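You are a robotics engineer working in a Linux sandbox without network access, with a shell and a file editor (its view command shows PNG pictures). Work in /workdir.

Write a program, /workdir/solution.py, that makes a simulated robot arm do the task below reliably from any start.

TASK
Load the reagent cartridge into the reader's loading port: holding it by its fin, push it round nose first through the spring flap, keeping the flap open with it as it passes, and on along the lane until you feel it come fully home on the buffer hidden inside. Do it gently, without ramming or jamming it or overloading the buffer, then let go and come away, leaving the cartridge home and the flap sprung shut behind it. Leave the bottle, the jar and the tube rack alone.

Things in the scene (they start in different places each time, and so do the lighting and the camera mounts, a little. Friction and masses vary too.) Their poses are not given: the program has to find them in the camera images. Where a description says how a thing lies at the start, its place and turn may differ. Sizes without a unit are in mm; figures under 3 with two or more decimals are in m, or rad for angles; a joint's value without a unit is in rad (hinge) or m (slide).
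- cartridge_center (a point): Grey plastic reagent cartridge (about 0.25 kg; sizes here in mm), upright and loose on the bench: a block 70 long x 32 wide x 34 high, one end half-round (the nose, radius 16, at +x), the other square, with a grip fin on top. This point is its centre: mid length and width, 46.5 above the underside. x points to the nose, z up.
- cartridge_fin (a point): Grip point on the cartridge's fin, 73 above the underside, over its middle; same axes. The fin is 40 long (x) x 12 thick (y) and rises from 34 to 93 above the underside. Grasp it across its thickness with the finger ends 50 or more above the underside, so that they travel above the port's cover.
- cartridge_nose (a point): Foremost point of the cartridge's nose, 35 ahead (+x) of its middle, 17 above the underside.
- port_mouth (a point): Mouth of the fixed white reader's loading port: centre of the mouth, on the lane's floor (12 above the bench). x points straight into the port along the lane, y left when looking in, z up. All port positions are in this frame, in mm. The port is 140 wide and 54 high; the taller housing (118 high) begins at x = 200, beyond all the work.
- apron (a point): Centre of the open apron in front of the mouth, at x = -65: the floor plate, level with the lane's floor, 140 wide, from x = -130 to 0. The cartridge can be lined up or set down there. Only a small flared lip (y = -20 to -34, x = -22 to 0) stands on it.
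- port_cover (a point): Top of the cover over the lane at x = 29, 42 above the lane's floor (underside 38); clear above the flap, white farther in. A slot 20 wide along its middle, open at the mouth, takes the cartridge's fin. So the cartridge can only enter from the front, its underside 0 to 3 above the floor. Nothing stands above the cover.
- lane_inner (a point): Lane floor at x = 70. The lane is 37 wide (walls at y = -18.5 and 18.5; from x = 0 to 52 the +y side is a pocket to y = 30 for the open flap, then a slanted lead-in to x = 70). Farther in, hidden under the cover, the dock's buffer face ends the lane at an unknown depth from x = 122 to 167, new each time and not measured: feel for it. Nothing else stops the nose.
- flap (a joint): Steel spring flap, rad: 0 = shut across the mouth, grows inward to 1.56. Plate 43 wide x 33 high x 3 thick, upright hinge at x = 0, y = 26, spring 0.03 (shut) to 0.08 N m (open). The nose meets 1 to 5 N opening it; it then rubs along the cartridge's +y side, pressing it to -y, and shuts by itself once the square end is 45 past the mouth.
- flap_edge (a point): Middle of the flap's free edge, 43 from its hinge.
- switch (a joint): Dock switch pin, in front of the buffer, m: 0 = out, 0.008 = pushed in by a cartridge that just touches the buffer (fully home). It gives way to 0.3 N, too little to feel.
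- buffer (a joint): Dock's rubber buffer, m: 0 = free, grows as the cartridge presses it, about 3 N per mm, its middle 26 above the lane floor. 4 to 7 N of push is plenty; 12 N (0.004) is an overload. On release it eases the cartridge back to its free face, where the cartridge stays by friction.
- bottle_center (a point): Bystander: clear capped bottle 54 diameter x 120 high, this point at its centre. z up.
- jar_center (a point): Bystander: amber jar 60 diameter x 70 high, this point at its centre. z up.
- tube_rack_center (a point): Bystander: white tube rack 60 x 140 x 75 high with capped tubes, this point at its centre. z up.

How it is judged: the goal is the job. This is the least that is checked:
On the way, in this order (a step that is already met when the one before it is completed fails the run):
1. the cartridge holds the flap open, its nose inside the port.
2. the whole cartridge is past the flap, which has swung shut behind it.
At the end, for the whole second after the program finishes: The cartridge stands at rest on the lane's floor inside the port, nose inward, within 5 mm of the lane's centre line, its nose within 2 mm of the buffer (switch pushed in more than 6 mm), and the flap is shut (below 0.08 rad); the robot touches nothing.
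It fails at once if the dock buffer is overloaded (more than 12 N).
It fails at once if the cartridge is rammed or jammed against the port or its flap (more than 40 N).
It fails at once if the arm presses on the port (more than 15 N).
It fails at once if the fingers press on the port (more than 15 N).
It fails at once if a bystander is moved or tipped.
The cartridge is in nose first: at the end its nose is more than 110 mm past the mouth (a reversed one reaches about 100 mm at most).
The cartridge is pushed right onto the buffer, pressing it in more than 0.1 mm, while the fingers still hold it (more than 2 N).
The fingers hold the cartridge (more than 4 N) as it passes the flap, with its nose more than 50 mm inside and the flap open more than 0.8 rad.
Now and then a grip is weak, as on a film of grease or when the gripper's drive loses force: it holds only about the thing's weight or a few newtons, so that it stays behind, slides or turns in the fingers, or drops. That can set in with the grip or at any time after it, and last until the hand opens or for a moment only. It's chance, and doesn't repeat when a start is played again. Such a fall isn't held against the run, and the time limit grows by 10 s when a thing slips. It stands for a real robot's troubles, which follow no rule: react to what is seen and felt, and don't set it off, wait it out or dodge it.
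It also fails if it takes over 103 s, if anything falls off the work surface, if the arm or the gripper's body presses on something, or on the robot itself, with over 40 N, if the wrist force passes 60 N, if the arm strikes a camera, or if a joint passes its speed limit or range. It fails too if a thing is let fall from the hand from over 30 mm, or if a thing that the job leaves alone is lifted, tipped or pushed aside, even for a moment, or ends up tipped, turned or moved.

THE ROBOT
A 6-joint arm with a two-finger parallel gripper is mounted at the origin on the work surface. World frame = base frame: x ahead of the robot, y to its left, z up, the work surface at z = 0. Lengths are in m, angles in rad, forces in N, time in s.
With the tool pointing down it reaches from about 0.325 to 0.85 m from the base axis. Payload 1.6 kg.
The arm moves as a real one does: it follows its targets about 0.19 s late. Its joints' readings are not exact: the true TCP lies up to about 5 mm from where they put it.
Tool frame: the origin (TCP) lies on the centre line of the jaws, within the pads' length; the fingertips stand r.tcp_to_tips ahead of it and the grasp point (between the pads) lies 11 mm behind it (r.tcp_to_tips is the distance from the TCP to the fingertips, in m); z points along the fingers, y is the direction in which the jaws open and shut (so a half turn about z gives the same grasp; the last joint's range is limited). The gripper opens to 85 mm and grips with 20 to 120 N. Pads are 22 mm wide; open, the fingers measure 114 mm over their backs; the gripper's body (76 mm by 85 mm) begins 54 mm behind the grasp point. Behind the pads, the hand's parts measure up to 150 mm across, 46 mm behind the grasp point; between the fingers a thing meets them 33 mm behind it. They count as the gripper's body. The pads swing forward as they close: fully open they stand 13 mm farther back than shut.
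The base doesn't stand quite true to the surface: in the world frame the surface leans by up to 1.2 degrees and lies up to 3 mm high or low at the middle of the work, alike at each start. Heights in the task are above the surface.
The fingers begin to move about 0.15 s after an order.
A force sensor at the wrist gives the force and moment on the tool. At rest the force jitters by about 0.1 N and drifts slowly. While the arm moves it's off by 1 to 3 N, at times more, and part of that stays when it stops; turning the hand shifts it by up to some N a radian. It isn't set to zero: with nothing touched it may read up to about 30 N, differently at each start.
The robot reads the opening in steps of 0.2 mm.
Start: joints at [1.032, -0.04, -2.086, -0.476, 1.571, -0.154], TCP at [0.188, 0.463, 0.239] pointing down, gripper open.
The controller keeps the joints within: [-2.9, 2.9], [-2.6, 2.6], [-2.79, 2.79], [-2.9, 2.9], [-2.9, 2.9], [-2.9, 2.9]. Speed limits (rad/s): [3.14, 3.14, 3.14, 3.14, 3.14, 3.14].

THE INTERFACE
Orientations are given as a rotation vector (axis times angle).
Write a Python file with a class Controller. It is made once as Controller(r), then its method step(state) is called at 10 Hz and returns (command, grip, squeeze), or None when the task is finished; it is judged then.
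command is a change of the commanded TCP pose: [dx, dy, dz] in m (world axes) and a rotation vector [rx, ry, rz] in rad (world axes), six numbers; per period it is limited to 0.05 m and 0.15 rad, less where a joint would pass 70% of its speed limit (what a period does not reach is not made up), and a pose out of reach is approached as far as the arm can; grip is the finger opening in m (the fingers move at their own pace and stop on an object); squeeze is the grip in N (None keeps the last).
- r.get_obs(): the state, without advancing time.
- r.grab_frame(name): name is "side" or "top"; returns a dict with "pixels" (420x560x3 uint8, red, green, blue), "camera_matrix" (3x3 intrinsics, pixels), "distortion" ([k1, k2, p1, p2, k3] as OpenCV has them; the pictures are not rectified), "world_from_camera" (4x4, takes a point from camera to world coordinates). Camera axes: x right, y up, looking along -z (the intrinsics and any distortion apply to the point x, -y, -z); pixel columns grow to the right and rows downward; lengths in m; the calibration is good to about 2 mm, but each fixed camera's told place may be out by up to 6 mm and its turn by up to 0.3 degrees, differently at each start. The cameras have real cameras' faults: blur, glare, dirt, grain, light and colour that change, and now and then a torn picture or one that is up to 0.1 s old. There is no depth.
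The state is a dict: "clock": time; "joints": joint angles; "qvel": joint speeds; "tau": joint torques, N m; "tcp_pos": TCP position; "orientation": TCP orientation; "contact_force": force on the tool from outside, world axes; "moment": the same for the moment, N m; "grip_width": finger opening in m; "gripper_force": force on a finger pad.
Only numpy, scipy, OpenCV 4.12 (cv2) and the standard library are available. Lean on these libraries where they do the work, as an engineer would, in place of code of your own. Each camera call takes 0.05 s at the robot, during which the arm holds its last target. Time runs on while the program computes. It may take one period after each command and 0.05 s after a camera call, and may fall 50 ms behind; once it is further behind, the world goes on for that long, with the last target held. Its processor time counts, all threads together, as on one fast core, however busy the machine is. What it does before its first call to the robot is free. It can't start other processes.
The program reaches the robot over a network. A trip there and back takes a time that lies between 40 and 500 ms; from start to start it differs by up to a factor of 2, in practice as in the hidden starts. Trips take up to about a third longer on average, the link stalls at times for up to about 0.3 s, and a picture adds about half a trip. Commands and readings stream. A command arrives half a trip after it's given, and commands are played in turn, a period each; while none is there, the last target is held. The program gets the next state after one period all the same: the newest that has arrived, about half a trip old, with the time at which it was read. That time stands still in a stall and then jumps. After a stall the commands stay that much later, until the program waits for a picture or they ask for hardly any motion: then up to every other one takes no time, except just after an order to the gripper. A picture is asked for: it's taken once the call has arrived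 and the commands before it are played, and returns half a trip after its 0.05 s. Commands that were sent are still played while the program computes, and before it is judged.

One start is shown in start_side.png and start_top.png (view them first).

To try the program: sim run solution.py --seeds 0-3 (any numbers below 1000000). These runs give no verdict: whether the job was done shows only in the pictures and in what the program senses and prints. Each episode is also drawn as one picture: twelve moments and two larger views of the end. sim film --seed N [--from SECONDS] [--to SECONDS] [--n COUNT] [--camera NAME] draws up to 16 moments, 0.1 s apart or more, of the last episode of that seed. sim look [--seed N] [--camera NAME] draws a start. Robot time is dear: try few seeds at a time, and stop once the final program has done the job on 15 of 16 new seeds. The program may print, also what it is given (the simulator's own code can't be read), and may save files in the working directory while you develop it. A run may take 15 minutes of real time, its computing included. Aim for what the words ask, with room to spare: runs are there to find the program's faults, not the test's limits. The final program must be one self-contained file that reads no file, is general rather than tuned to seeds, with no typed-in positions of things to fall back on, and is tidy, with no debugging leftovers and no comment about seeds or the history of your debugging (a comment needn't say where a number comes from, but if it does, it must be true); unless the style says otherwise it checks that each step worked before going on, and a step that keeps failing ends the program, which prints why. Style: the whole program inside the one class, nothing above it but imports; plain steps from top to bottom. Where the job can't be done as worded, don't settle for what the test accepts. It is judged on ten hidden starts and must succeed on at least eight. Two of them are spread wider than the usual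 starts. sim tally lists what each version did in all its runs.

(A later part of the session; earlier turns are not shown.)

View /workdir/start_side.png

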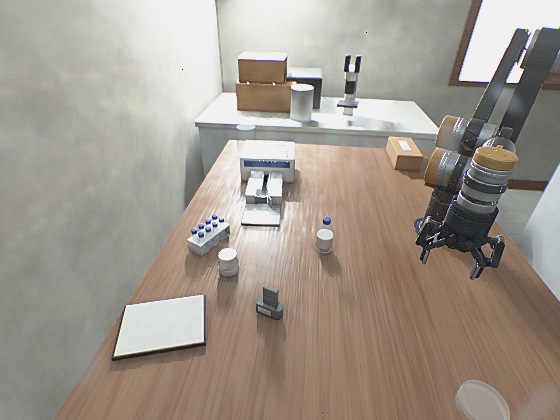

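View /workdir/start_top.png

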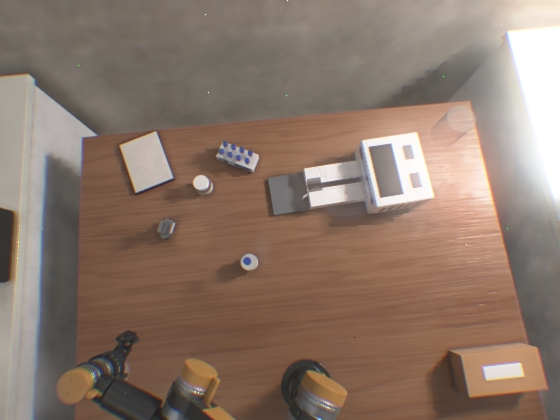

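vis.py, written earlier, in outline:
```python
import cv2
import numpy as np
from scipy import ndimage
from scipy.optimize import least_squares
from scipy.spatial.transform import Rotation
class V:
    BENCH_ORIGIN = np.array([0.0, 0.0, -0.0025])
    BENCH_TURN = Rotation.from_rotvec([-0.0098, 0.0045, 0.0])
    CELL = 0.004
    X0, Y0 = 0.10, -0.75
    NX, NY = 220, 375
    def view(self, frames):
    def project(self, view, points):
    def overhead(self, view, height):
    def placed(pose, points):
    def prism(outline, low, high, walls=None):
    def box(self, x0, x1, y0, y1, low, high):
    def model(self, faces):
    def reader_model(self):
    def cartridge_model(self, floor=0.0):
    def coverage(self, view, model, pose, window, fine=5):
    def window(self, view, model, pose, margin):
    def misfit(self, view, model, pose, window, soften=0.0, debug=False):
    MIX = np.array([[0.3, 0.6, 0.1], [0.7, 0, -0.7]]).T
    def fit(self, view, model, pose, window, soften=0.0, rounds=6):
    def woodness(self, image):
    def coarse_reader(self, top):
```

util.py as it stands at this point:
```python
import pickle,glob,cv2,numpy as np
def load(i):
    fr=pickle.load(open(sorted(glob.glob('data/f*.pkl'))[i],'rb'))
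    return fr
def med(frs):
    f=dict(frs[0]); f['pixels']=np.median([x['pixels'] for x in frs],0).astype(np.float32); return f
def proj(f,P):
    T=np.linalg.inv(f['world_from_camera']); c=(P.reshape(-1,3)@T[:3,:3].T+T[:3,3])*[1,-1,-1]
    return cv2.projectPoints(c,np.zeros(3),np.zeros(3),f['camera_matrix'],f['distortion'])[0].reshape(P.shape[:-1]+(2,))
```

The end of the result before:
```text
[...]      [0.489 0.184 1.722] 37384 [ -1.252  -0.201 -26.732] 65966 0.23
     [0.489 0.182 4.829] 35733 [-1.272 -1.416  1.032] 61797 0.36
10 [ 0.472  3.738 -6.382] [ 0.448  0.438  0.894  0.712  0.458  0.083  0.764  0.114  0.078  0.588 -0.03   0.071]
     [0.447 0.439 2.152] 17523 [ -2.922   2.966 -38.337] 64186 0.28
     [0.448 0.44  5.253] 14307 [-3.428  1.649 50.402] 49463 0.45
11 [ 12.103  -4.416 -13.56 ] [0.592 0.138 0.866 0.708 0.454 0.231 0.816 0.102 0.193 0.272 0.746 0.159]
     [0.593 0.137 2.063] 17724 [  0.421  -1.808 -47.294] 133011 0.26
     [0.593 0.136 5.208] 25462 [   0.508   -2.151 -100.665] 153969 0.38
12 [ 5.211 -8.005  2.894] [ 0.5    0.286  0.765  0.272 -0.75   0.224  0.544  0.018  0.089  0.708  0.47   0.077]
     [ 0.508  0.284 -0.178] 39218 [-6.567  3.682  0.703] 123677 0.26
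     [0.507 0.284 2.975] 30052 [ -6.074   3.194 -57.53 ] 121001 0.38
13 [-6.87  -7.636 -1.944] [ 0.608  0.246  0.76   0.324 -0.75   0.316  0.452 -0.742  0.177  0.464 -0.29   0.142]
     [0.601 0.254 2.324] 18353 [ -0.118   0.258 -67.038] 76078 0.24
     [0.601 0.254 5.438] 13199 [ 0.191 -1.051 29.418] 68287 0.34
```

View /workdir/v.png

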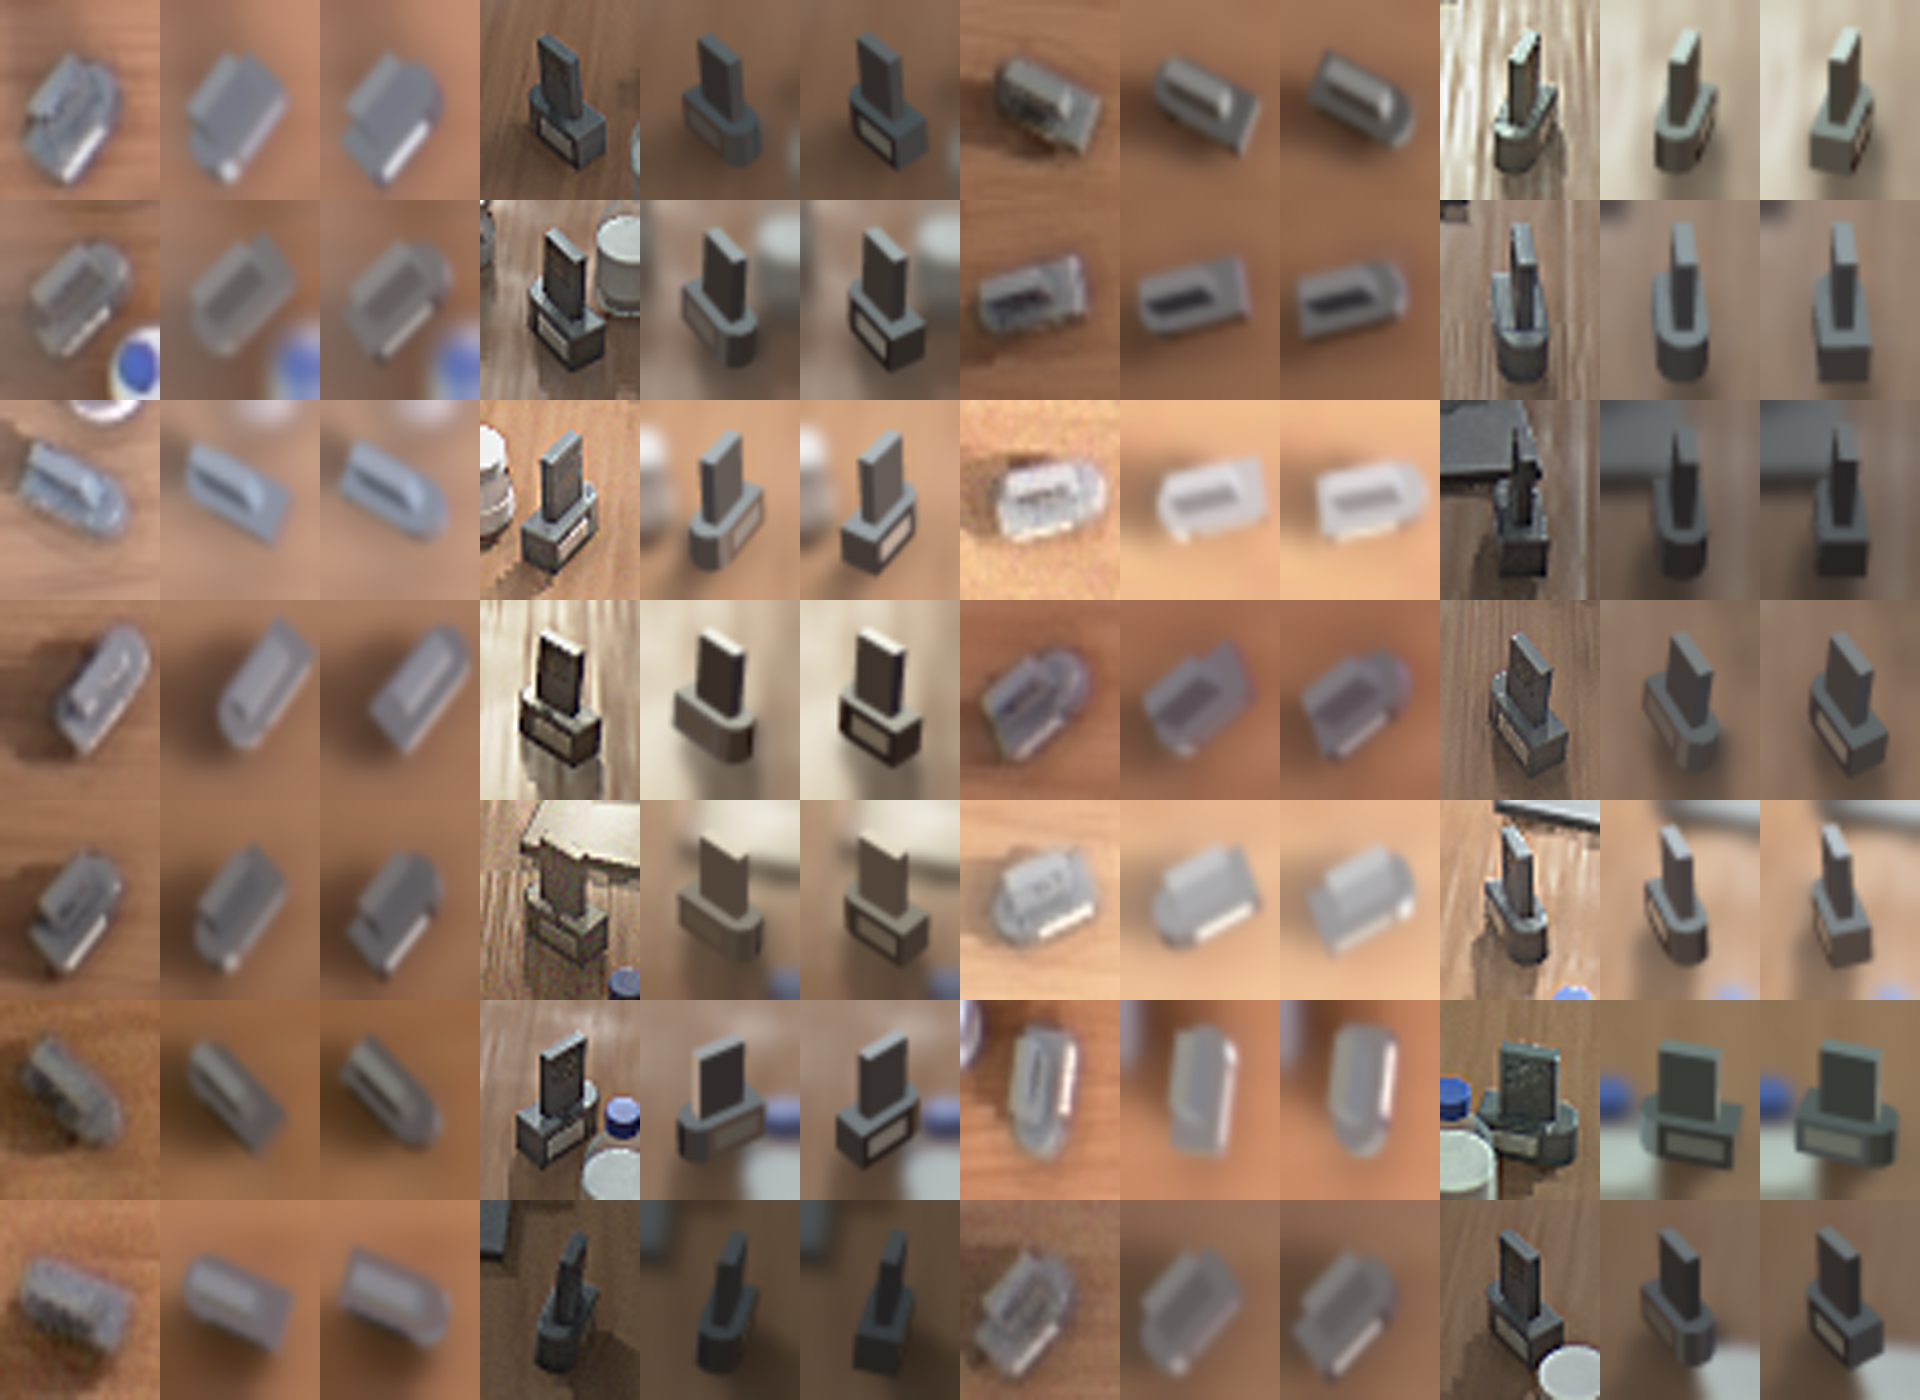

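```bash
cd /workdir; cat > t3.py <<'E'
from vis import *; from util import load; import time
v=V(); rows=[]
for i in range(12):
    fr=load(i); top=v.view(fr['top'])
    masks=[]
    for h in (0.01,0.07):
        im=cv2.GaussianBlur(v.overhead(top,h),(0,0),.7); w=v.woodness(im)
        lev=cv2.morphologyEx(cv2.blur(w,(5,5)),cv2.MORPH_CLOSE,np.ones((27,27)))
        masks.append(cv2.morphologyEx((w<0.35*lev).astype(np.uint8),cv2.MORPH_CLOSE,np.ones((3,3))))
    m=cv2.morphologyEx(masks[0]&masks[1],cv2.MORPH_OPEN,np.ones((3,3)))
    o=v.overhead(top,0); o[(m-cv2.erode(m,np.ones((3,3))))>0]=[0,255,0]
    rows.append(cv2.resize(o[::-1,::-1][:190,30:330],None,fx=2,fy=2))
cv2.imwrite('v.png',np.vstack([np.hstack(rows[i:i+3]) for i in range(0,12,3)]).clip(0,255)[...,::-1].astype(np.uint8))
E
python3 t3.py
```

View /workdir/v.png

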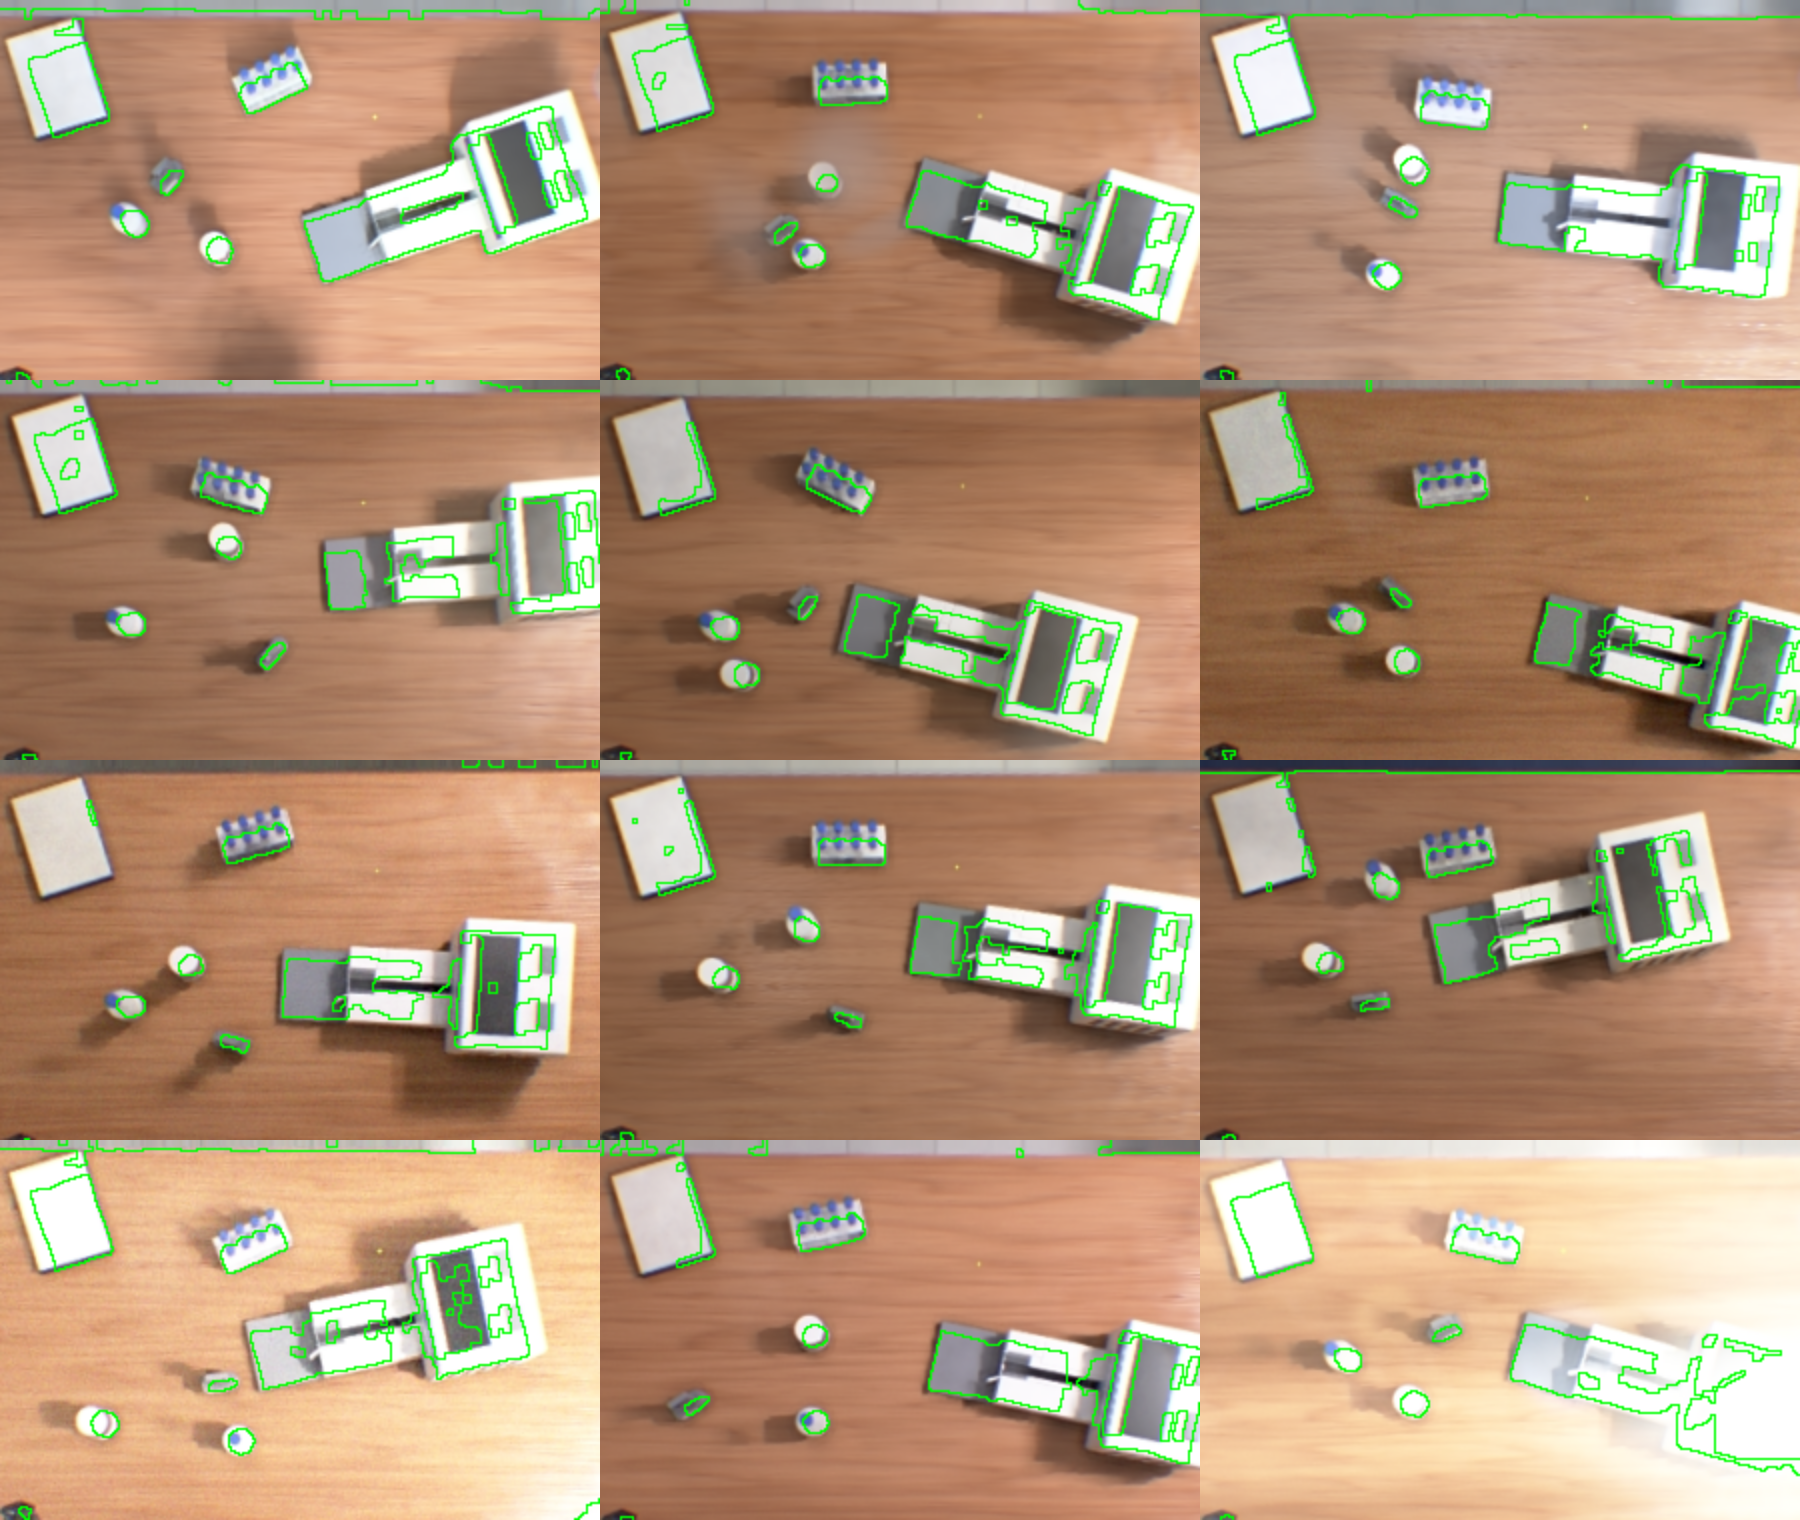

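```bash
cd /workdir; cat > solution.py <<'E'
import cv2
import numpy as np
from scipy import ndimage, sparse
from scipy.optimize import least_squares
from scipy.sparse.csgraph import dijkstra
from scipy.spatial.transform import Rotation


class Controller:
    """Loads the cartridge into the reader.

    The work is written as generators that yield one command a period; work() is the plan.
    Positions are in the bench frame (z = 0 on the bench) and poses are (x, y, yaw).
    Lengths are in m, except in the shape models, which are in mm.
    """

    # The bench's height and lean in the arm's own readings, measured by touching it at six points.
    BENCH_ORIGIN = np.array([0.0, 0.0, -0.0025])
    BENCH_TURN = Rotation.from_rotvec([-0.0098, 0.0045, 0.0])

    PERIOD = 0.1
    TRIES = 4
    OPEN = 0.044             # finger opening around the fin
    SQUEEZE = 30.0           # light enough for the fin to give way in a collision
    TIPS = 0.058             # fingertips above the cartridge's underside
    TRAVEL = 0.16            # fingertips above the bench when the hand travels empty
    FLOOR = 0.012            # lane floor above the bench
    CARRY = 0.0155           # underside above the bench: a cartridge that slips stays upright
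    HOVER = 0.0015           # underside above the lane's floor
    NOSE = 0.035             # nose ahead of the cartridge's middle
    LINE_UP = -0.070         # where the cartridge is set down on the apron
    BUFFER = (0.122, 0.167)  # range of the buffer's depth

    # The bird's-eye map of the bench.
    CELL = 0.004
    CORNER = np.array([0.10, -0.75])
    CELLS = (220, 375)

    class Stop(Exception):
        """The job can't go on."""

    class Slip(Exception):
        """The cartridge is not held or not moving as it should."""

    def __init__(self, r):
        self.r = r
        self.hand_height = self.TIPS + r.tcp_to_tips
        self.opening = self.OPEN
        self.cameras = {}
        rows, columns = np.indices(self.CELLS)
        self.map_points = np.dstack([rows, columns]) * self.CELL + self.CORNER
        self.plan = self.work()

    def step(self, state):
        self.state = state
        self.force = self.BENCH_TURN.inv().apply(state["contact_force"])
        try:
            return next(self.plan), self.opening, self.SQUEEZE
        except StopIteration:
            print("Done: the cartridge is home.")
        except self.Stop as reason:
            print("Stopped:", reason)
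        return None

    # ------------------------------------------------------------------ the plan

    def work(self):
        # 1. Find the reader, the cartridge and what is in the way.
        self.take_stock()
        views = self.look(3, 2)
        self.find_reader(views)
        cartridge = self.find_cartridge(views)
        self.map_obstacles(views["top"], cartridge)

        # 2. Carry the cartridge to the apron, and see how it stands there.
        yield from self.pick_up(cartridge)
        yield from self.carry_to_apron()
        yield from self.debug("held")
        left_at = yield from self.let_go()
        views = self.look(2, 2)
        seen = self.find_on_apron(views)

        # 3. Push it home.
        depth = yield from self.push_home(left_at, seen)

        # 4. Let go, come away and check.
        yield from self.let_go()
        views = self.look(1, 1)

    def pick_up(self, cartridge):
        """Grips the fin and lifts the cartridge to carrying height."""
        self.hand_turn = self.choose_hand_turn(cartridge)
        empty = yield from self.grip_fin(cartridge[:2], 0.0, cartridge[2] + self.hand_turn)
        yield from self.move([*self.target[:2], self.hand_height + self.CARRY], speed=0.03)
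        yield from self.pause(0.7)
        weight = empty[2] - (yield from self.mean_force())[2]
        print("weight", weight)
        self.check_grip()
        if weight < 1.2:
            raise self.Slip("the cartridge stayed behind")

    def carry_to_apron(self):
        """Carries the cartridge low, round the bystanders, and creeps over the apron's edge."""
        path = self.plan_path(self.target[:2], self.from_port([self.LINE_UP, 0.0]))
        x, y = self.to_port(path).T
        to_edge = np.hypot(np.maximum(-0.13 - x, 0), np.maximum(np.abs(y) - 0.07, 0))
        near, over = np.argmax(to_edge < 0.052), np.argmax(to_edge < 0.008)
        path = np.c_[path, np.full(len(path), self.target[2])]
        yaw = self.reachable_yaw(path[-1], self.port[2] + self.hand_turn)
        for leg, speed in (path[:near + 1], 0.11), (path[near:over + 1], 0.014), (path[over:], 0.06):
            free = self.force
            for command in self.move(leg, yaw, speed):
                yield command
                self.check_grip()
        yield from self.move(self.target - [0, 0, 0.001], speed=0.005)
        yield from self.settle()
        self.check_grip()

    def push_home(self, hand, seen):
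        """Grips the cartridge and pushes it onto the buffer. Returns the depth felt."""
        offset = self.to_port(hand) - seen
        free = yield from self.grip_fin(hand, self.FLOOR, self.port[2] + self.hand_turn)
        height = self.hand_height + self.FLOOR + self.HOVER
        yield from self.move([*self.target[:2], height], speed=0.005)
        yield from self.move([*self.from_port([max(seen[0], -0.065), 0.0] + offset), height], speed=0.015)
        yield from self.settle()
        lane = Rotation.from_euler("z", self.port[2])
        felt = lambda: lane.inv().apply(self.force - free)
        nose = lambda place: (self.to_port(place[:2]) - offset)[0] + self.NOSE
        self.debug_lane = felt, nose

        # Through the flap, up to where the buffer might be, yielding to the walls.
        while nose(self.target) < self.BUFFER[0] - 0.005:
            self.check_grip()
            if felt()[0] < -10:
                raise self.Slip("the cartridge is stuck")
            speed = 0.007 if -0.012 < nose(self.target) < 0.03 else 0.014
            yield self.shift(lane.apply([speed * self.PERIOD, *self.give_way(felt())]))
        yield from self.pause(0.9)

        # Feel for the buffer, never more than a harmless squeeze ahead of the readings.
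        drag = -felt()[0]
        while -felt()[0] - drag < 2.0:
            self.check_grip()
            if nose(self.target) > self.BUFFER[1] + 0.012:
                raise self.Slip("the buffer was not felt")
            advance = np.clip(0.002 - (nose(self.target) - nose(self.reading())), 0.0, 0.0003)
            yield self.shift(lane.apply([advance, *self.give_way(felt())]))
        yield from self.pause(1.2)
        print("depth", nose(self.target), felt())
        yield from self.move(self.target - lane.apply([0.001, 0, 0]), speed=0.003)
        yield from self.pause(0.5)
        return nose(self.target)

    @staticmethod
    def give_way(force):
        """The sideways and upward step that eases a force stronger than the flap's."""
        excess = force[1:] - np.clip(force[1:], [-3.5, -5.0], [2.0, 2.0])
        return np.clip(excess * [2.5e-5, 0.6e-5], -0.0002, 0.0002)

    # ------------------------------------------------------------------ the hand

    def choose_hand_turn(self, cartridge):
        """Of the two equal grasps, the one that keeps the last joint farthest from its limits."""
        def strain(turn):
            return max(abs(self.last_joint(pose, pose[2] + turn)) for pose in (cartridge, self.port))
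        return min((0.0, np.pi), key=strain)

    def last_joint(self, place, yaw):
        return self.wrap(self.first_joint(place) - yaw)

    def reachable_yaw(self, place, yaw):
        return self.first_joint(place) - self.last_joint(place, yaw)

    @staticmethod
    def first_joint(place):
        return np.arctan2(place[1], place[0]) - np.arcsin(0.076 / np.hypot(place[0], place[1]))

    def grip_fin(self, place, floor, yaw):
        """Comes down over the fin and grips it. Returns the force on the empty hand."""
        self.opening = self.OPEN
        yaw = self.reachable_yaw(place, yaw)
        yield from self.move([*place, self.TRAVEL + self.r.tcp_to_tips], yaw)
        yield from self.move([*place, floor + self.hand_height + 0.04], speed=0.15)
        yield from self.move([*place, floor + self.hand_height], speed=0.05)
        yield from self.settle()
        empty = yield from self.mean_force()
        self.opening = 0.0
        for _ in range(25):
            yield from self.pause(self.PERIOD)
            if self.state["gripper_force"] > 0.7 * self.SQUEEZE:
                break
        self.check_grip()
        return empty

    def check_grip(self):
        if not 0.009 < self.state["grip_width"] < 0.016:
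            raise self.Slip("the fin is not between the fingers")
        if self.state["gripper_force"] < 8.0:
            raise self.Slip("the grip has lost its force")

    def let_go(self):
        """Opens the hand and takes it out of the cameras' way. Returns where it let go."""
        place = self.target[:2].copy()
        self.opening = self.OPEN
        for _ in range(20):
            yield from self.pause(self.PERIOD)
            if self.state["grip_width"] > 0.025:
                break
        yield from self.move([*place, self.TRAVEL + self.r.tcp_to_tips], speed=0.15)
        aside = Rotation.from_euler("z", -0.45).apply(self.target)
        yield from self.move(aside, self.yaw - 0.45)
        return place

    # ------------------------------------------------------------------ motion

    def reading(self):
        return self.BENCH_TURN.inv().apply(self.state["tcp_pos"] - self.BENCH_ORIGIN)

    def take_stock(self):
        """Takes the resting arm's readings as its target."""
        self.target = self.reading()
        self.attitude = self.BENCH_TURN.inv() * Rotation.from_rotvec(self.state["orientation"])
        heading = self.attitude.apply([1.0, 0.0, 0.0])
        self.yaw = self.reachable_yaw(self.target, np.arctan2(heading[1], heading[0]))

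    def shift(self, change, yaw=None):
        """The command that shifts the target and points the hand straight down."""
        self.yaw = self.yaw if yaw is None else yaw
        attitude = Rotation.from_euler("xz", [np.pi, self.yaw])
        turn = (attitude * self.attitude.inv()).as_rotvec()
        self.target, self.attitude = self.target + change, attitude
        return self.BENCH_TURN.apply([change, turn]).ravel()

    def move(self, points, yaw=None, speed=0.25):
        """Moves smoothly through the points, at the given mean speed."""
        points = np.vstack([self.target, points])
        distance = np.r_[0.0, np.cumsum(np.linalg.norm(np.diff(points, axis=0), axis=1))]
        start, turn = self.yaw, 0.0 if yaw is None else yaw - self.yaw
        steps = int(max(distance[-1] / speed, abs(turn) / 0.9) / self.PERIOD) + 2
        pace = np.minimum(np.minimum(np.arange(steps) + 1, steps - np.arange(steps)), 4)
        for done in np.cumsum(pace) / pace.sum():
            point = [np.interp(done * distance[-1], distance, axis) for axis in points.T]
            yield self.shift(point - self.target, start + done * turn)

    def pause(self, seconds):
        for _ in range(round(seconds / self.PERIOD)):
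            yield np.zeros(6)

    def settle(self):
        """Waits until the arm has played its commands and stands still, then trims what is left."""
        yield from self.pause(0.7)
        for _ in range(20):
            before, clock = self.reading(), self.state["clock"]
            yield from self.pause(self.PERIOD)
            if (np.linalg.norm(self.reading() - before) < 0.001 * (self.state["clock"] - clock)
                    and np.linalg.norm(self.reading() - self.target) < 0.004):
                break
        else:
            raise self.Stop("the arm does not reach its target")
        goal, yaw = self.target, self.yaw
        print("trim", (goal - self.reading()) * 1e3)
        self.take_stock()
        yield self.shift(goal - self.target, yaw)

    def mean_force(self):
        forces = []
        for _ in range(3):
            yield from self.pause(self.PERIOD)
            forces.append(self.force)
        return np.mean(forces, axis=0)

    def plan_path(self, start, goal):
        """The shortest way over the map that keeps well clear of everything."""
        clearance = self.clearance[::2, ::2]
        points = self.map_points[::2, ::2]
        radius = np.linalg.norm(points, axis=2)
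        cost = 1 + (np.maximum(0.08 - clearance, 0) / 0.01) ** 3 + 100.0 * ((radius < 0.34) | (radius > 0.82))
        index = np.arange(cost.size).reshape(cost.shape)
        here = index[1:-1, 1:-1].ravel()
        there = np.concatenate([here + i * cost.shape[1] + j for i, j in ((0, 1), (1, 0), (1, 1), (1, -1))])
        here, points, cost = np.tile(here, 4), points.reshape(-1, 2), cost.ravel()
        effort = np.linalg.norm(points[here] - points[there], axis=1) * (cost[here] + cost[there])
        graph = sparse.csr_matrix((effort, (here, there)), shape=(cost.size, cost.size))
        first, last = (np.linalg.norm(points - end, axis=1).argmin() for end in (start, goal))
        towards_goal = dijkstra(graph, directed=False, indices=last, return_predecessors=True)[1]
        route = [first]
        while route[-1] != last:
            route.append(towards_goal[route[-1]])
        print("clearance", clearance.ravel()[route].min())
        if clearance.ravel()[route].min() < 0.035:
            raise self.Stop("there is no free way from the cartridge to the apron")
        path = np.vstack([start, ndimage.uniform_filter1d(points[route], 3, axis=0, mode="nearest")[1:-1], goal])
        return path

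    # ------------------------------------------------------------------ frames

    @staticmethod
    def wrap(angle):
        return (angle + np.pi) % (2 * np.pi) - np.pi

    @staticmethod
    def placed(pose, points):
        """Points (2D or 3D) of a thing at the pose, in the bench frame."""
        points = np.array(points, float)
        cos, sin = np.cos(pose[2]), np.sin(pose[2])
        points[..., :2] = points[..., :2] @ [[cos, sin], [-sin, cos]] + pose[:2]
        return points

    def from_port(self, points):
        return self.placed(self.port, points)

    def to_port(self, points):
        return self.placed([0.0, 0.0, -self.port[2]], points - self.port[:2])

    # ------------------------------------------------------------------ finding things

    def find_reader(self, views):
        """Sets self.port, and corrects both cameras' places so that they agree on it."""
        wood = self.woodness(self.overhead(views["top"], 0.035))
        wood = cv2.resize(wood[:, :-1], None, fx=0.5, fy=0.5, interpolation=cv2.INTER_AREA)
        wood = np.clip(wood / np.maximum(ndimage.grey_closing(cv2.blur(wood, (3, 3)), 36), 0.03), 0, 1)
        stencil = np.dstack(np.mgrid[-36:37, -36:37]) * 2 * self.CELL
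        matches = []
        for yaw in np.radians(np.arange(0, 360, 5)):
            x, y = self.placed([0.08, 0.0, -yaw], stencil).transpose(2, 0, 1)
            gap = np.minimum(np.maximum(np.abs(x - 0.035) - 0.165, np.abs(y) - 0.07),
                             np.maximum(np.abs(x - 0.3) - 0.1, np.abs(y) - 0.12))
            inside, around = (np.abs(gap + 0.016) < 0.016) & (x < 0.3), (np.abs(gap - 0.016) < 0.016) & (x < 0.3)
            score = cv2.filter2D(wood, -1, around / around.sum() - inside / inside.sum(), borderType=cv2.BORDER_REPLICATE)
            i, j = np.unravel_index(score.argmax(), score.shape)
            mouth = self.placed([*self.map_points[2 * i, 2 * j], yaw], [-0.08, 0.0])
            matches.append((score[i, j], *mouth, yaw))
        score, *pose = max(matches)
        if score < 0.3:
            raise self.Stop("the reader is not to be seen")

        model, extent, found = self.reader_model(), self.box(-130, 190, -70, 70, 0, 54), {}
        for name, view in views.items():
            window = self.window(view, extent, pose, 6)
            pose = self.fit(view, model, pose, window, soften=1.5)[0]
            found[name] = pose = self.fit(view, model, pose, window)[0]
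        difference = found["side"] - found["top"]
        print("reader", found["top"], difference * 1e3)
        if np.linalg.norm(difference[:2]) > 0.035 or abs(difference[2]) > 0.05:
            raise self.Stop("the cameras disagree about the reader")
        self.port = found["top"] + difference * [0.5, 0.25, 0.3]
        for name, view in views.items():
            turn = Rotation.from_euler("z", self.port[2] - found[name][2])
            place = turn.apply(view["place"] - [*found[name][:2], 0.0]) + [*self.port[:2], 0.0]
            self.cameras[name] = dict(place=place, axes=turn.as_matrix() @ view["axes"], before=view["image"])
            view.update(self.cameras[name])

    def find_cartridge(self, views):
        """The pose of the cartridge on the bench: the dark grey spot on the wood."""
        top, side = views["top"], views["side"]
        image = self.overhead(top, 0.035)
        spot = cv2.GaussianBlur(image, (0, 0), 0.6)
        around = cv2.medianBlur(image.astype(np.uint8), 31).astype(np.float32)
        grey = np.clip(1.75 - 2.5 * np.abs(self.woodness(spot)) / np.maximum(self.woodness(around), 0.03), 0, 1)
        darker = 6 * (1 - spot[..., 0] / (around[..., 0] + 1))
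        white_or_blue = grey * np.clip(-darker, 0, 1) + np.clip(-6 * self.woodness(spot) - 0.6, 0, 1)
        score = cv2.GaussianBlur(grey * np.clip(darker, 0, 1), (0, 0), 3) - 2 * cv2.GaussianBlur(white_or_blue, (0, 0), 5)
        score[self.reader_mask(-0.13, 0.015) | (np.linalg.norm(self.map_points, axis=2) > 0.85)
              | (self.map_points[..., 0] < 0.27)] = 0
        best = np.unravel_index(score.argmax(), score.shape)
        if score[best] < 0.2:
            raise self.Stop("the cartridge is not to be seen")

        model, extent = self.cartridge_model(0), self.box(-35, 35, -35, 35, 0, 34) + self.box(-20, 20, -20, 20, 34, 93)
        pose = np.r_[self.map_points[best], 0.0]
        window = self.window(top, extent, pose, 4)
        fits = [self.fit(top, model, pose + [0, 0, yaw], window, soften=1.0) for yaw in np.radians([0, 45, 90, 135])]
        pose = min(fits, key=lambda fit: fit[1])[0]
        side_window = self.window(side, extent, pose * [1, 1, 0], 4)
        choices = []
        for turn in 0.0, np.pi:
            above, top_cost = self.fit(top, model, pose + [0, 0, turn], window)
            rough = self.fit(side, model, above, side_window, soften=1.0)[0]
            beside, side_cost = self.fit(side, model, rough, side_window)
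            choices.append((top_cost * side_cost, *(above + (beside - above) * [0.5, 0.25, 0.5])))
        print("cartridge", np.array(choices))
        return np.array(min(choices)[1:])

    def find_on_apron(self, views):
        """Where the middle of the cartridge stands, in the port's frame."""
        model, found = self.cartridge_model(12), {}
        start = np.r_[self.from_port([self.LINE_UP, 0.0]), self.port[2]]
        for name, view in views.items():
            window = self.window(view, model, start, 7)
            pose = self.fit(view, model, start, window, soften=1.5, free=2)[0]
            found[name] = self.to_port(self.fit(view, model, pose, window, free=2)[0][:2])
        print("apron", found)
        return found["top"] + (found["side"] - found["top"]) * [0.3, 0.5]

    def map_obstacles(self, top, cartridge):
        """Sets self.clearance: how far each map cell is from the nearest thing but the cartridge."""
        blocked = np.ones(self.CELLS, bool)
        for height in 0.005, 0.06:
            wood = self.woodness(cv2.GaussianBlur(self.overhead(top, height), (0, 0), 0.7))
            blocked &= ndimage.binary_closing(wood < 0.42 * ndimage.grey_closing(cv2.blur(wood, (5, 5)), 27))
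        blocked = ndimage.binary_opening(blocked, np.ones((3, 3)))
        x, y = np.abs(self.placed([0, 0, -cartridge[2]], self.map_points - cartridge[:2])).transpose(2, 0, 1)
        blocked &= ~((x < 0.05) & (y < 0.032)) & ~self.reader_mask(-0.13, 0.012)
        self.clearance = ndimage.distance_transform_edt(~(blocked | self.reader_mask(-0.005, 0.0))) * self.CELL

    def reader_mask(self, front, margin):
        x, y = self.to_port(self.map_points).transpose(2, 0, 1)
        return (x > front - margin) & (x < 0.45) & (np.abs(y) < np.where(x < 0.18, 0.07, 0.13) + margin)

    # ------------------------------------------------------------------ pictures

    def look(self, top_count, side_count):
        """A view from each camera: the median of some pictures, with the camera's calibration."""
        views = {}
        for name, count, blur in ("top", top_count, 0.7), ("side", side_count, 0.5):
            frames = [self.r.grab_frame(name) for _ in range(count)]
            mount, turn = frames[0]["world_from_camera"], self.BENCH_TURN.inv()
            views[name] = dict(image=np.median([frame["pixels"] for frame in frames], axis=0).astype(np.float32),
                               matrix=frames[0]["camera_matrix"], distortion=frames[0]["distortion"], blur=blur,
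                               place=turn.apply(mount[:3, 3] - self.BENCH_ORIGIN),
                               axes=turn.as_matrix() @ mount[:3, :3] * [1, -1, -1])
            views[name].update(self.cameras.get(name, {}))
        return views

    @staticmethod
    def project(view, points):
        local = (points.reshape(-1, 3) - view["place"]) @ view["axes"]
        pixels = cv2.projectPoints(local, np.zeros(3), np.zeros(3), view["matrix"], view["distortion"])[0]
        return pixels.reshape(*points.shape[:-1], 2)

    def overhead(self, view, height):
        """The picture laid out on the map, true for things at the given height."""
        points = self.map_points[2::5, 2::5]
        pixels = self.project(view, np.dstack([points, np.full(points.shape[:2], height)])).astype(np.float32)
        return cv2.remap(view["image"], cv2.resize(pixels, self.CELLS[::-1]), None, cv2.INTER_LINEAR,
                         borderMode=cv2.BORDER_REPLICATE)

    @staticmethod
    def woodness(image):
        """How much redder than blue a colour is: high on the bench, near zero on grey and white."""
        return (image[..., 0] - image[..., 2]) / (image[..., 0] + image[..., 2] + 10)

    # ------------------------------------------------------------------ shape models

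    @staticmethod
    def prism(outline, low, high):
        """The walls and the top of an upright prism on an anticlockwise outline."""
        faces = [[(*a, low), (*b, low), (*b, high), (*a, high)] for a, b in zip(outline, outline[1:] + outline[:1])]
        return [np.array(face) / 1000 for face in faces + [[(*corner, high) for corner in outline]]]

    def box(self, back, front, right, left, low, high):
        """Its faces in the order -y, +x, +y, -x, top."""
        return self.prism([(back, right), (front, right), (front, left), (back, left)], low, high)

    def reader_model(self):
        """A model is a list of faces in the order in which they are painted."""
        housing, apron = self.box(200, 400, -120, 120, 0, 118), self.box(-130, 0, -70, 70, 0, 12)
        port = self.box(0, 200, -70, 70, 0, 54)[:3:2] + self.box(0, 200, -70, 70, 12, 54)[3:]
        flap_and_window = self.box(0, 52, -18.5, 30, 12, 54)[3:]
        slot = self.box(0, 52, -10, 10, 12, 54)[4:] + self.box(52, 200, -10, 10, 12, 54)[4:]
        lip = self.prism([(-22, -34), (-20, -37), (0, -23), (0, -20)], 12, 50)
        return housing + apron + port + flap_and_window + slot + lip

    def cartridge_model(self, floor):
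        nose = [(19 + 16 * np.cos(angle), 16 * np.sin(angle)) for angle in np.radians(np.arange(-90, 91, 36))]
        body = self.prism([(-35, -16), *nose, (-35, 16)], floor, floor + 34)
        labels = self.box(-28, 12, -16, 16, floor + 8, floor + 26)[:3:2]
        return body + labels + self.box(-20, 20, -6, 6, floor + 34, floor + 93)

    def window(self, view, model, pose, margin):
        """The slices of the picture that hold the model."""
        pixels = self.project(view, self.placed(pose, np.vstack(model)))
        size = np.array(view["image"].shape[1::-1])
        low = np.clip(pixels.min(axis=0) - margin, 0, size - 10).astype(int)
        high = np.clip(pixels.max(axis=0) + margin + 1, low + 10, size).astype(int)
        return np.s_[low[1]:high[1], low[0]:high[0]]

    def coverage(self, view, model, pose, window, fine=5):
        """For each pixel, the share that the background and each visible face take of it."""
        rows, columns = window
        height, width = rows.stop - rows.start, columns.stop - columns.start
        pixels = self.project(view, self.placed(pose, np.vstack(model))) - [columns.start, rows.start]
        corners = np.rint(16 * (fine * (pixels + 0.5) - 0.5)).astype(np.int32)
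        labels, count = np.zeros((height * fine, width * fine), np.uint8), 1
        for outline in np.split(corners, np.cumsum([len(face) for face in model[:-1]])):
            if cv2.contourArea(outline, oriented=True) < 0:
                cv2.fillConvexPoly(labels, outline, count, shift=4)
                count += 1
        bins = labels.reshape(height, fine, width, fine) + count * np.arange(height * width).reshape(height, 1, width, 1)
        cover = np.bincount(bins.ravel(), minlength=height * width * count).reshape(height, width, count)
        return cover.astype(np.float32) / fine ** 2

    def misfit(self, view, model, pose, window, soften=0.0):
        """The picture minus the model, each face in the colour that suits it best."""
        def blurred(image, sigma):
            return cv2.GaussianBlur(image, (0, 0), max(sigma, 0.1)).reshape(image.shape)

        image = blurred(view["image"][window], soften) @ np.float32([[0.3, 0.7], [0.6, 0.0], [0.1, -0.7]])
        cover = blurred(self.coverage(view, model, pose, window), np.hypot(view["blur"], soften))
        clear = cover[..., :1] ** 6 + 1e-6
        background = blurred(image * clear, 2 + soften) / blurred(clear, 2 + soften)
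        rest = (image - cover[..., :1] * background).reshape(-1, 2)
        shares = cover[..., 1:].reshape(len(rest), -1)
        colours = np.linalg.solve(shares.T @ shares + 0.2 * np.eye(shares.shape[1]),
                                  shares.T @ rest + 0.2 * rest.sum(axis=0) / (shares.sum() + 1e-6))
        error = (rest - shares @ colours).reshape(image.shape)
        return (error - 0.8 * blurred(error, 2.5 + soften)).ravel()

    def fit(self, view, model, pose, window, soften=0.0, free=3):
        """The best pose near the given one, and its cost. Only the first `free` values change."""
        steps = (np.array([1, 1, 2 / np.ptp(np.vstack(model)[:, 0])]) * 0.001 * (1 + soften))[:free]

        def residuals(values):
            return self.misfit(view, model, np.r_[values, pose[free:]], window, soften)

        def slopes(values):
            return np.column_stack([(residuals(values + d) - residuals(values - d)) / (2 * d.sum()) for d in np.diag(steps)])

        result = least_squares(residuals, pose[:free], slopes, x_scale=steps, loss="soft_l1", f_scale=10.0,
                               max_nfev=7, ftol=1e-3)
        return np.r_[result.x, pose[free:]], result.cost
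E
cat > devtail.py <<'E'


import pickle as _pk, os as _os, time as _tm
np.set_printoptions(precision=4, suppress=True, linewidth=160)
_Base = Controller
class _Rec:
    def __init__(s, r, fh): s.r = r; s.fh = fh; s.tcp_to_tips = r.tcp_to_tips
    def get_obs(s): return s.r.get_obs()
    def grab_frame(s, n):
        f = s.r.grab_frame(n); _pk.dump(('frame', n, dict(f)), s.fh); s.fh.flush(); return f
class Controller(_Base):
    def __init__(s, r):
        n = 'runs/r%03d.pkl' % len(_os.listdir('runs'))
        while True:
            try: s.fh = open(n, 'xb'); break
            except FileExistsError: n = 'runs/r%03d.pkl' % (int(n[6:9]) + 1)
        print(n); super().__init__(_Rec(r, s.fh))
    def debug(s, what):
        s.look(1, 1); yield np.zeros(6)
    def look(s, *a):
        _pk.dump(('look', s.state['clock'], s.target), s.fh); return super().look(*a)
    def step(s, st):
        out = super().step(st)
        g = s.plan; names = []
        while g is not None and getattr(g, 'gi_frame', None): names.append('%s:%d' % (g.gi_code.co_name, g.gi_frame.f_lineno)); g = g.gi_yieldfrom
        _pk.dump(('state', dict(st), dict(target=s.target, reading=s.reading(), force=s.force, port=getattr(s, 'port', None), where=names, opening=s.opening)), s.fh); s.fh.flush()
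        return out
E
mkdir -p runs; cat > go.sh <<'E'
cat solution.py devtail.py > dev.py; sim run dev.py --seeds $1
E
cat > lg.py <<'E'
import pickle,sys,numpy as np
from scipy.spatial.transform import Rotation as R
def rd(i):
    L=[];fh=open('runs/r%03d.pkl'%i,'rb')
    try:
        while 1: L.append(pickle.load(fh))
    except Exception: pass
    return L
def looks(i):
    out=[]
    for e in rd(i):
        if e[0]=='look': out.append(dict(top=[],side=[],t=e[1],target=e[2]))
        if e[0]=='frame': out[-1][e[1]].append(e[2])
    return out
if __name__=='__main__':
    np.set_printoptions(precision=1,suppress=True,linewidth=170,floatmode='fixed')
    a,b,k=[float(x) for x in sys.argv[2:5]]
    S=[e for e in rd(int(sys.argv[1])) if e[0]=='state']; f0=S[0][2]['force']; m0=S[0][1]['moment']
    for n,(_,st,d) in enumerate(S):
        if d['port'] is None: continue
        p=d['port']; T=R.from_euler('z',-p[2]); o=np.r_[p[:2],0]
        if any(w.startswith('mean_force') for w in d['where']) and d['opening']>0: f0=d['force']; m0=st['moment']
        if a<=st['clock']<=b and n%k==0:
            print('%.1f'%st['clock'],T.apply(d['target']-o)*1e3,T.apply(d['reading']-o)*1e3,'F',T.apply(d['force']-f0),'M',T.apply(st['moment']-m0)*10,'%.1f %.0f'%(st['grip_width']*1e3,st['gripper_force']),' '.join(d['where'][1:3]))
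E
sh go.sh 0
```

```text
seed 0: stopped at 46.22 s: the program stopped with an error, or used up its computing time (46.22 s, 1.39 s of it while the program computed)
  peaks (forces smoothed over 0.04 s; joint_speed as a share of its limit): {'wrist_N': 14.49, 'joint_speed': 0.22}
  printed:
    Traceback (most recent call last):
      File "/workdir/dev.py", line 545, in step
        out = super().step(st)
      File "/workdir/dev.py", line 58, in step
        return next(self.plan), self.opening, self.SQUEEZE
               ~~~~^^^^^^^^^^^
      File "/workdir/dev.py", line 84, in work
        depth = yield from self.push_home(left_at, seen)
                ^^^^^^^^^^^^^^^^^^^^^^^^^^^^^^^^^^^^^^^^
      File "/workdir/dev.py", line 136, in push_home
        raise self.Slip("the cartridge is stuck")
    program.Controller.Slip: the cartridge is stuck
    runs/r000.pkl
    reader [ 0.5548 -0.1217  4.4211] [-6.6281  2.2791 -5.9016]
    cartridge [[4.6838e+09 5.0987e-01 2.5970e-01 2.2404e+00]
     [3.5607e+09 5.0991e-01 2.5968e-01 5.3765e+00]]
    trim [-0.0587 -0.5823 -1.4581]
    weight 2.6407158901683614
    clearance 0.042520583250938604
    trim [ 0.2058 -0.0838  0.2292]
    apron {'top': array([-0.0734, -0.0068]), 'side': array([-0.0737,  0.0051])}
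    trim [-0.2471 -0.099  -0.2553]
    trim [0.1694 0.3521 0.1754]
seed 0 drawn, picture: /workdir/pics/film_19_0.png
1 run
```

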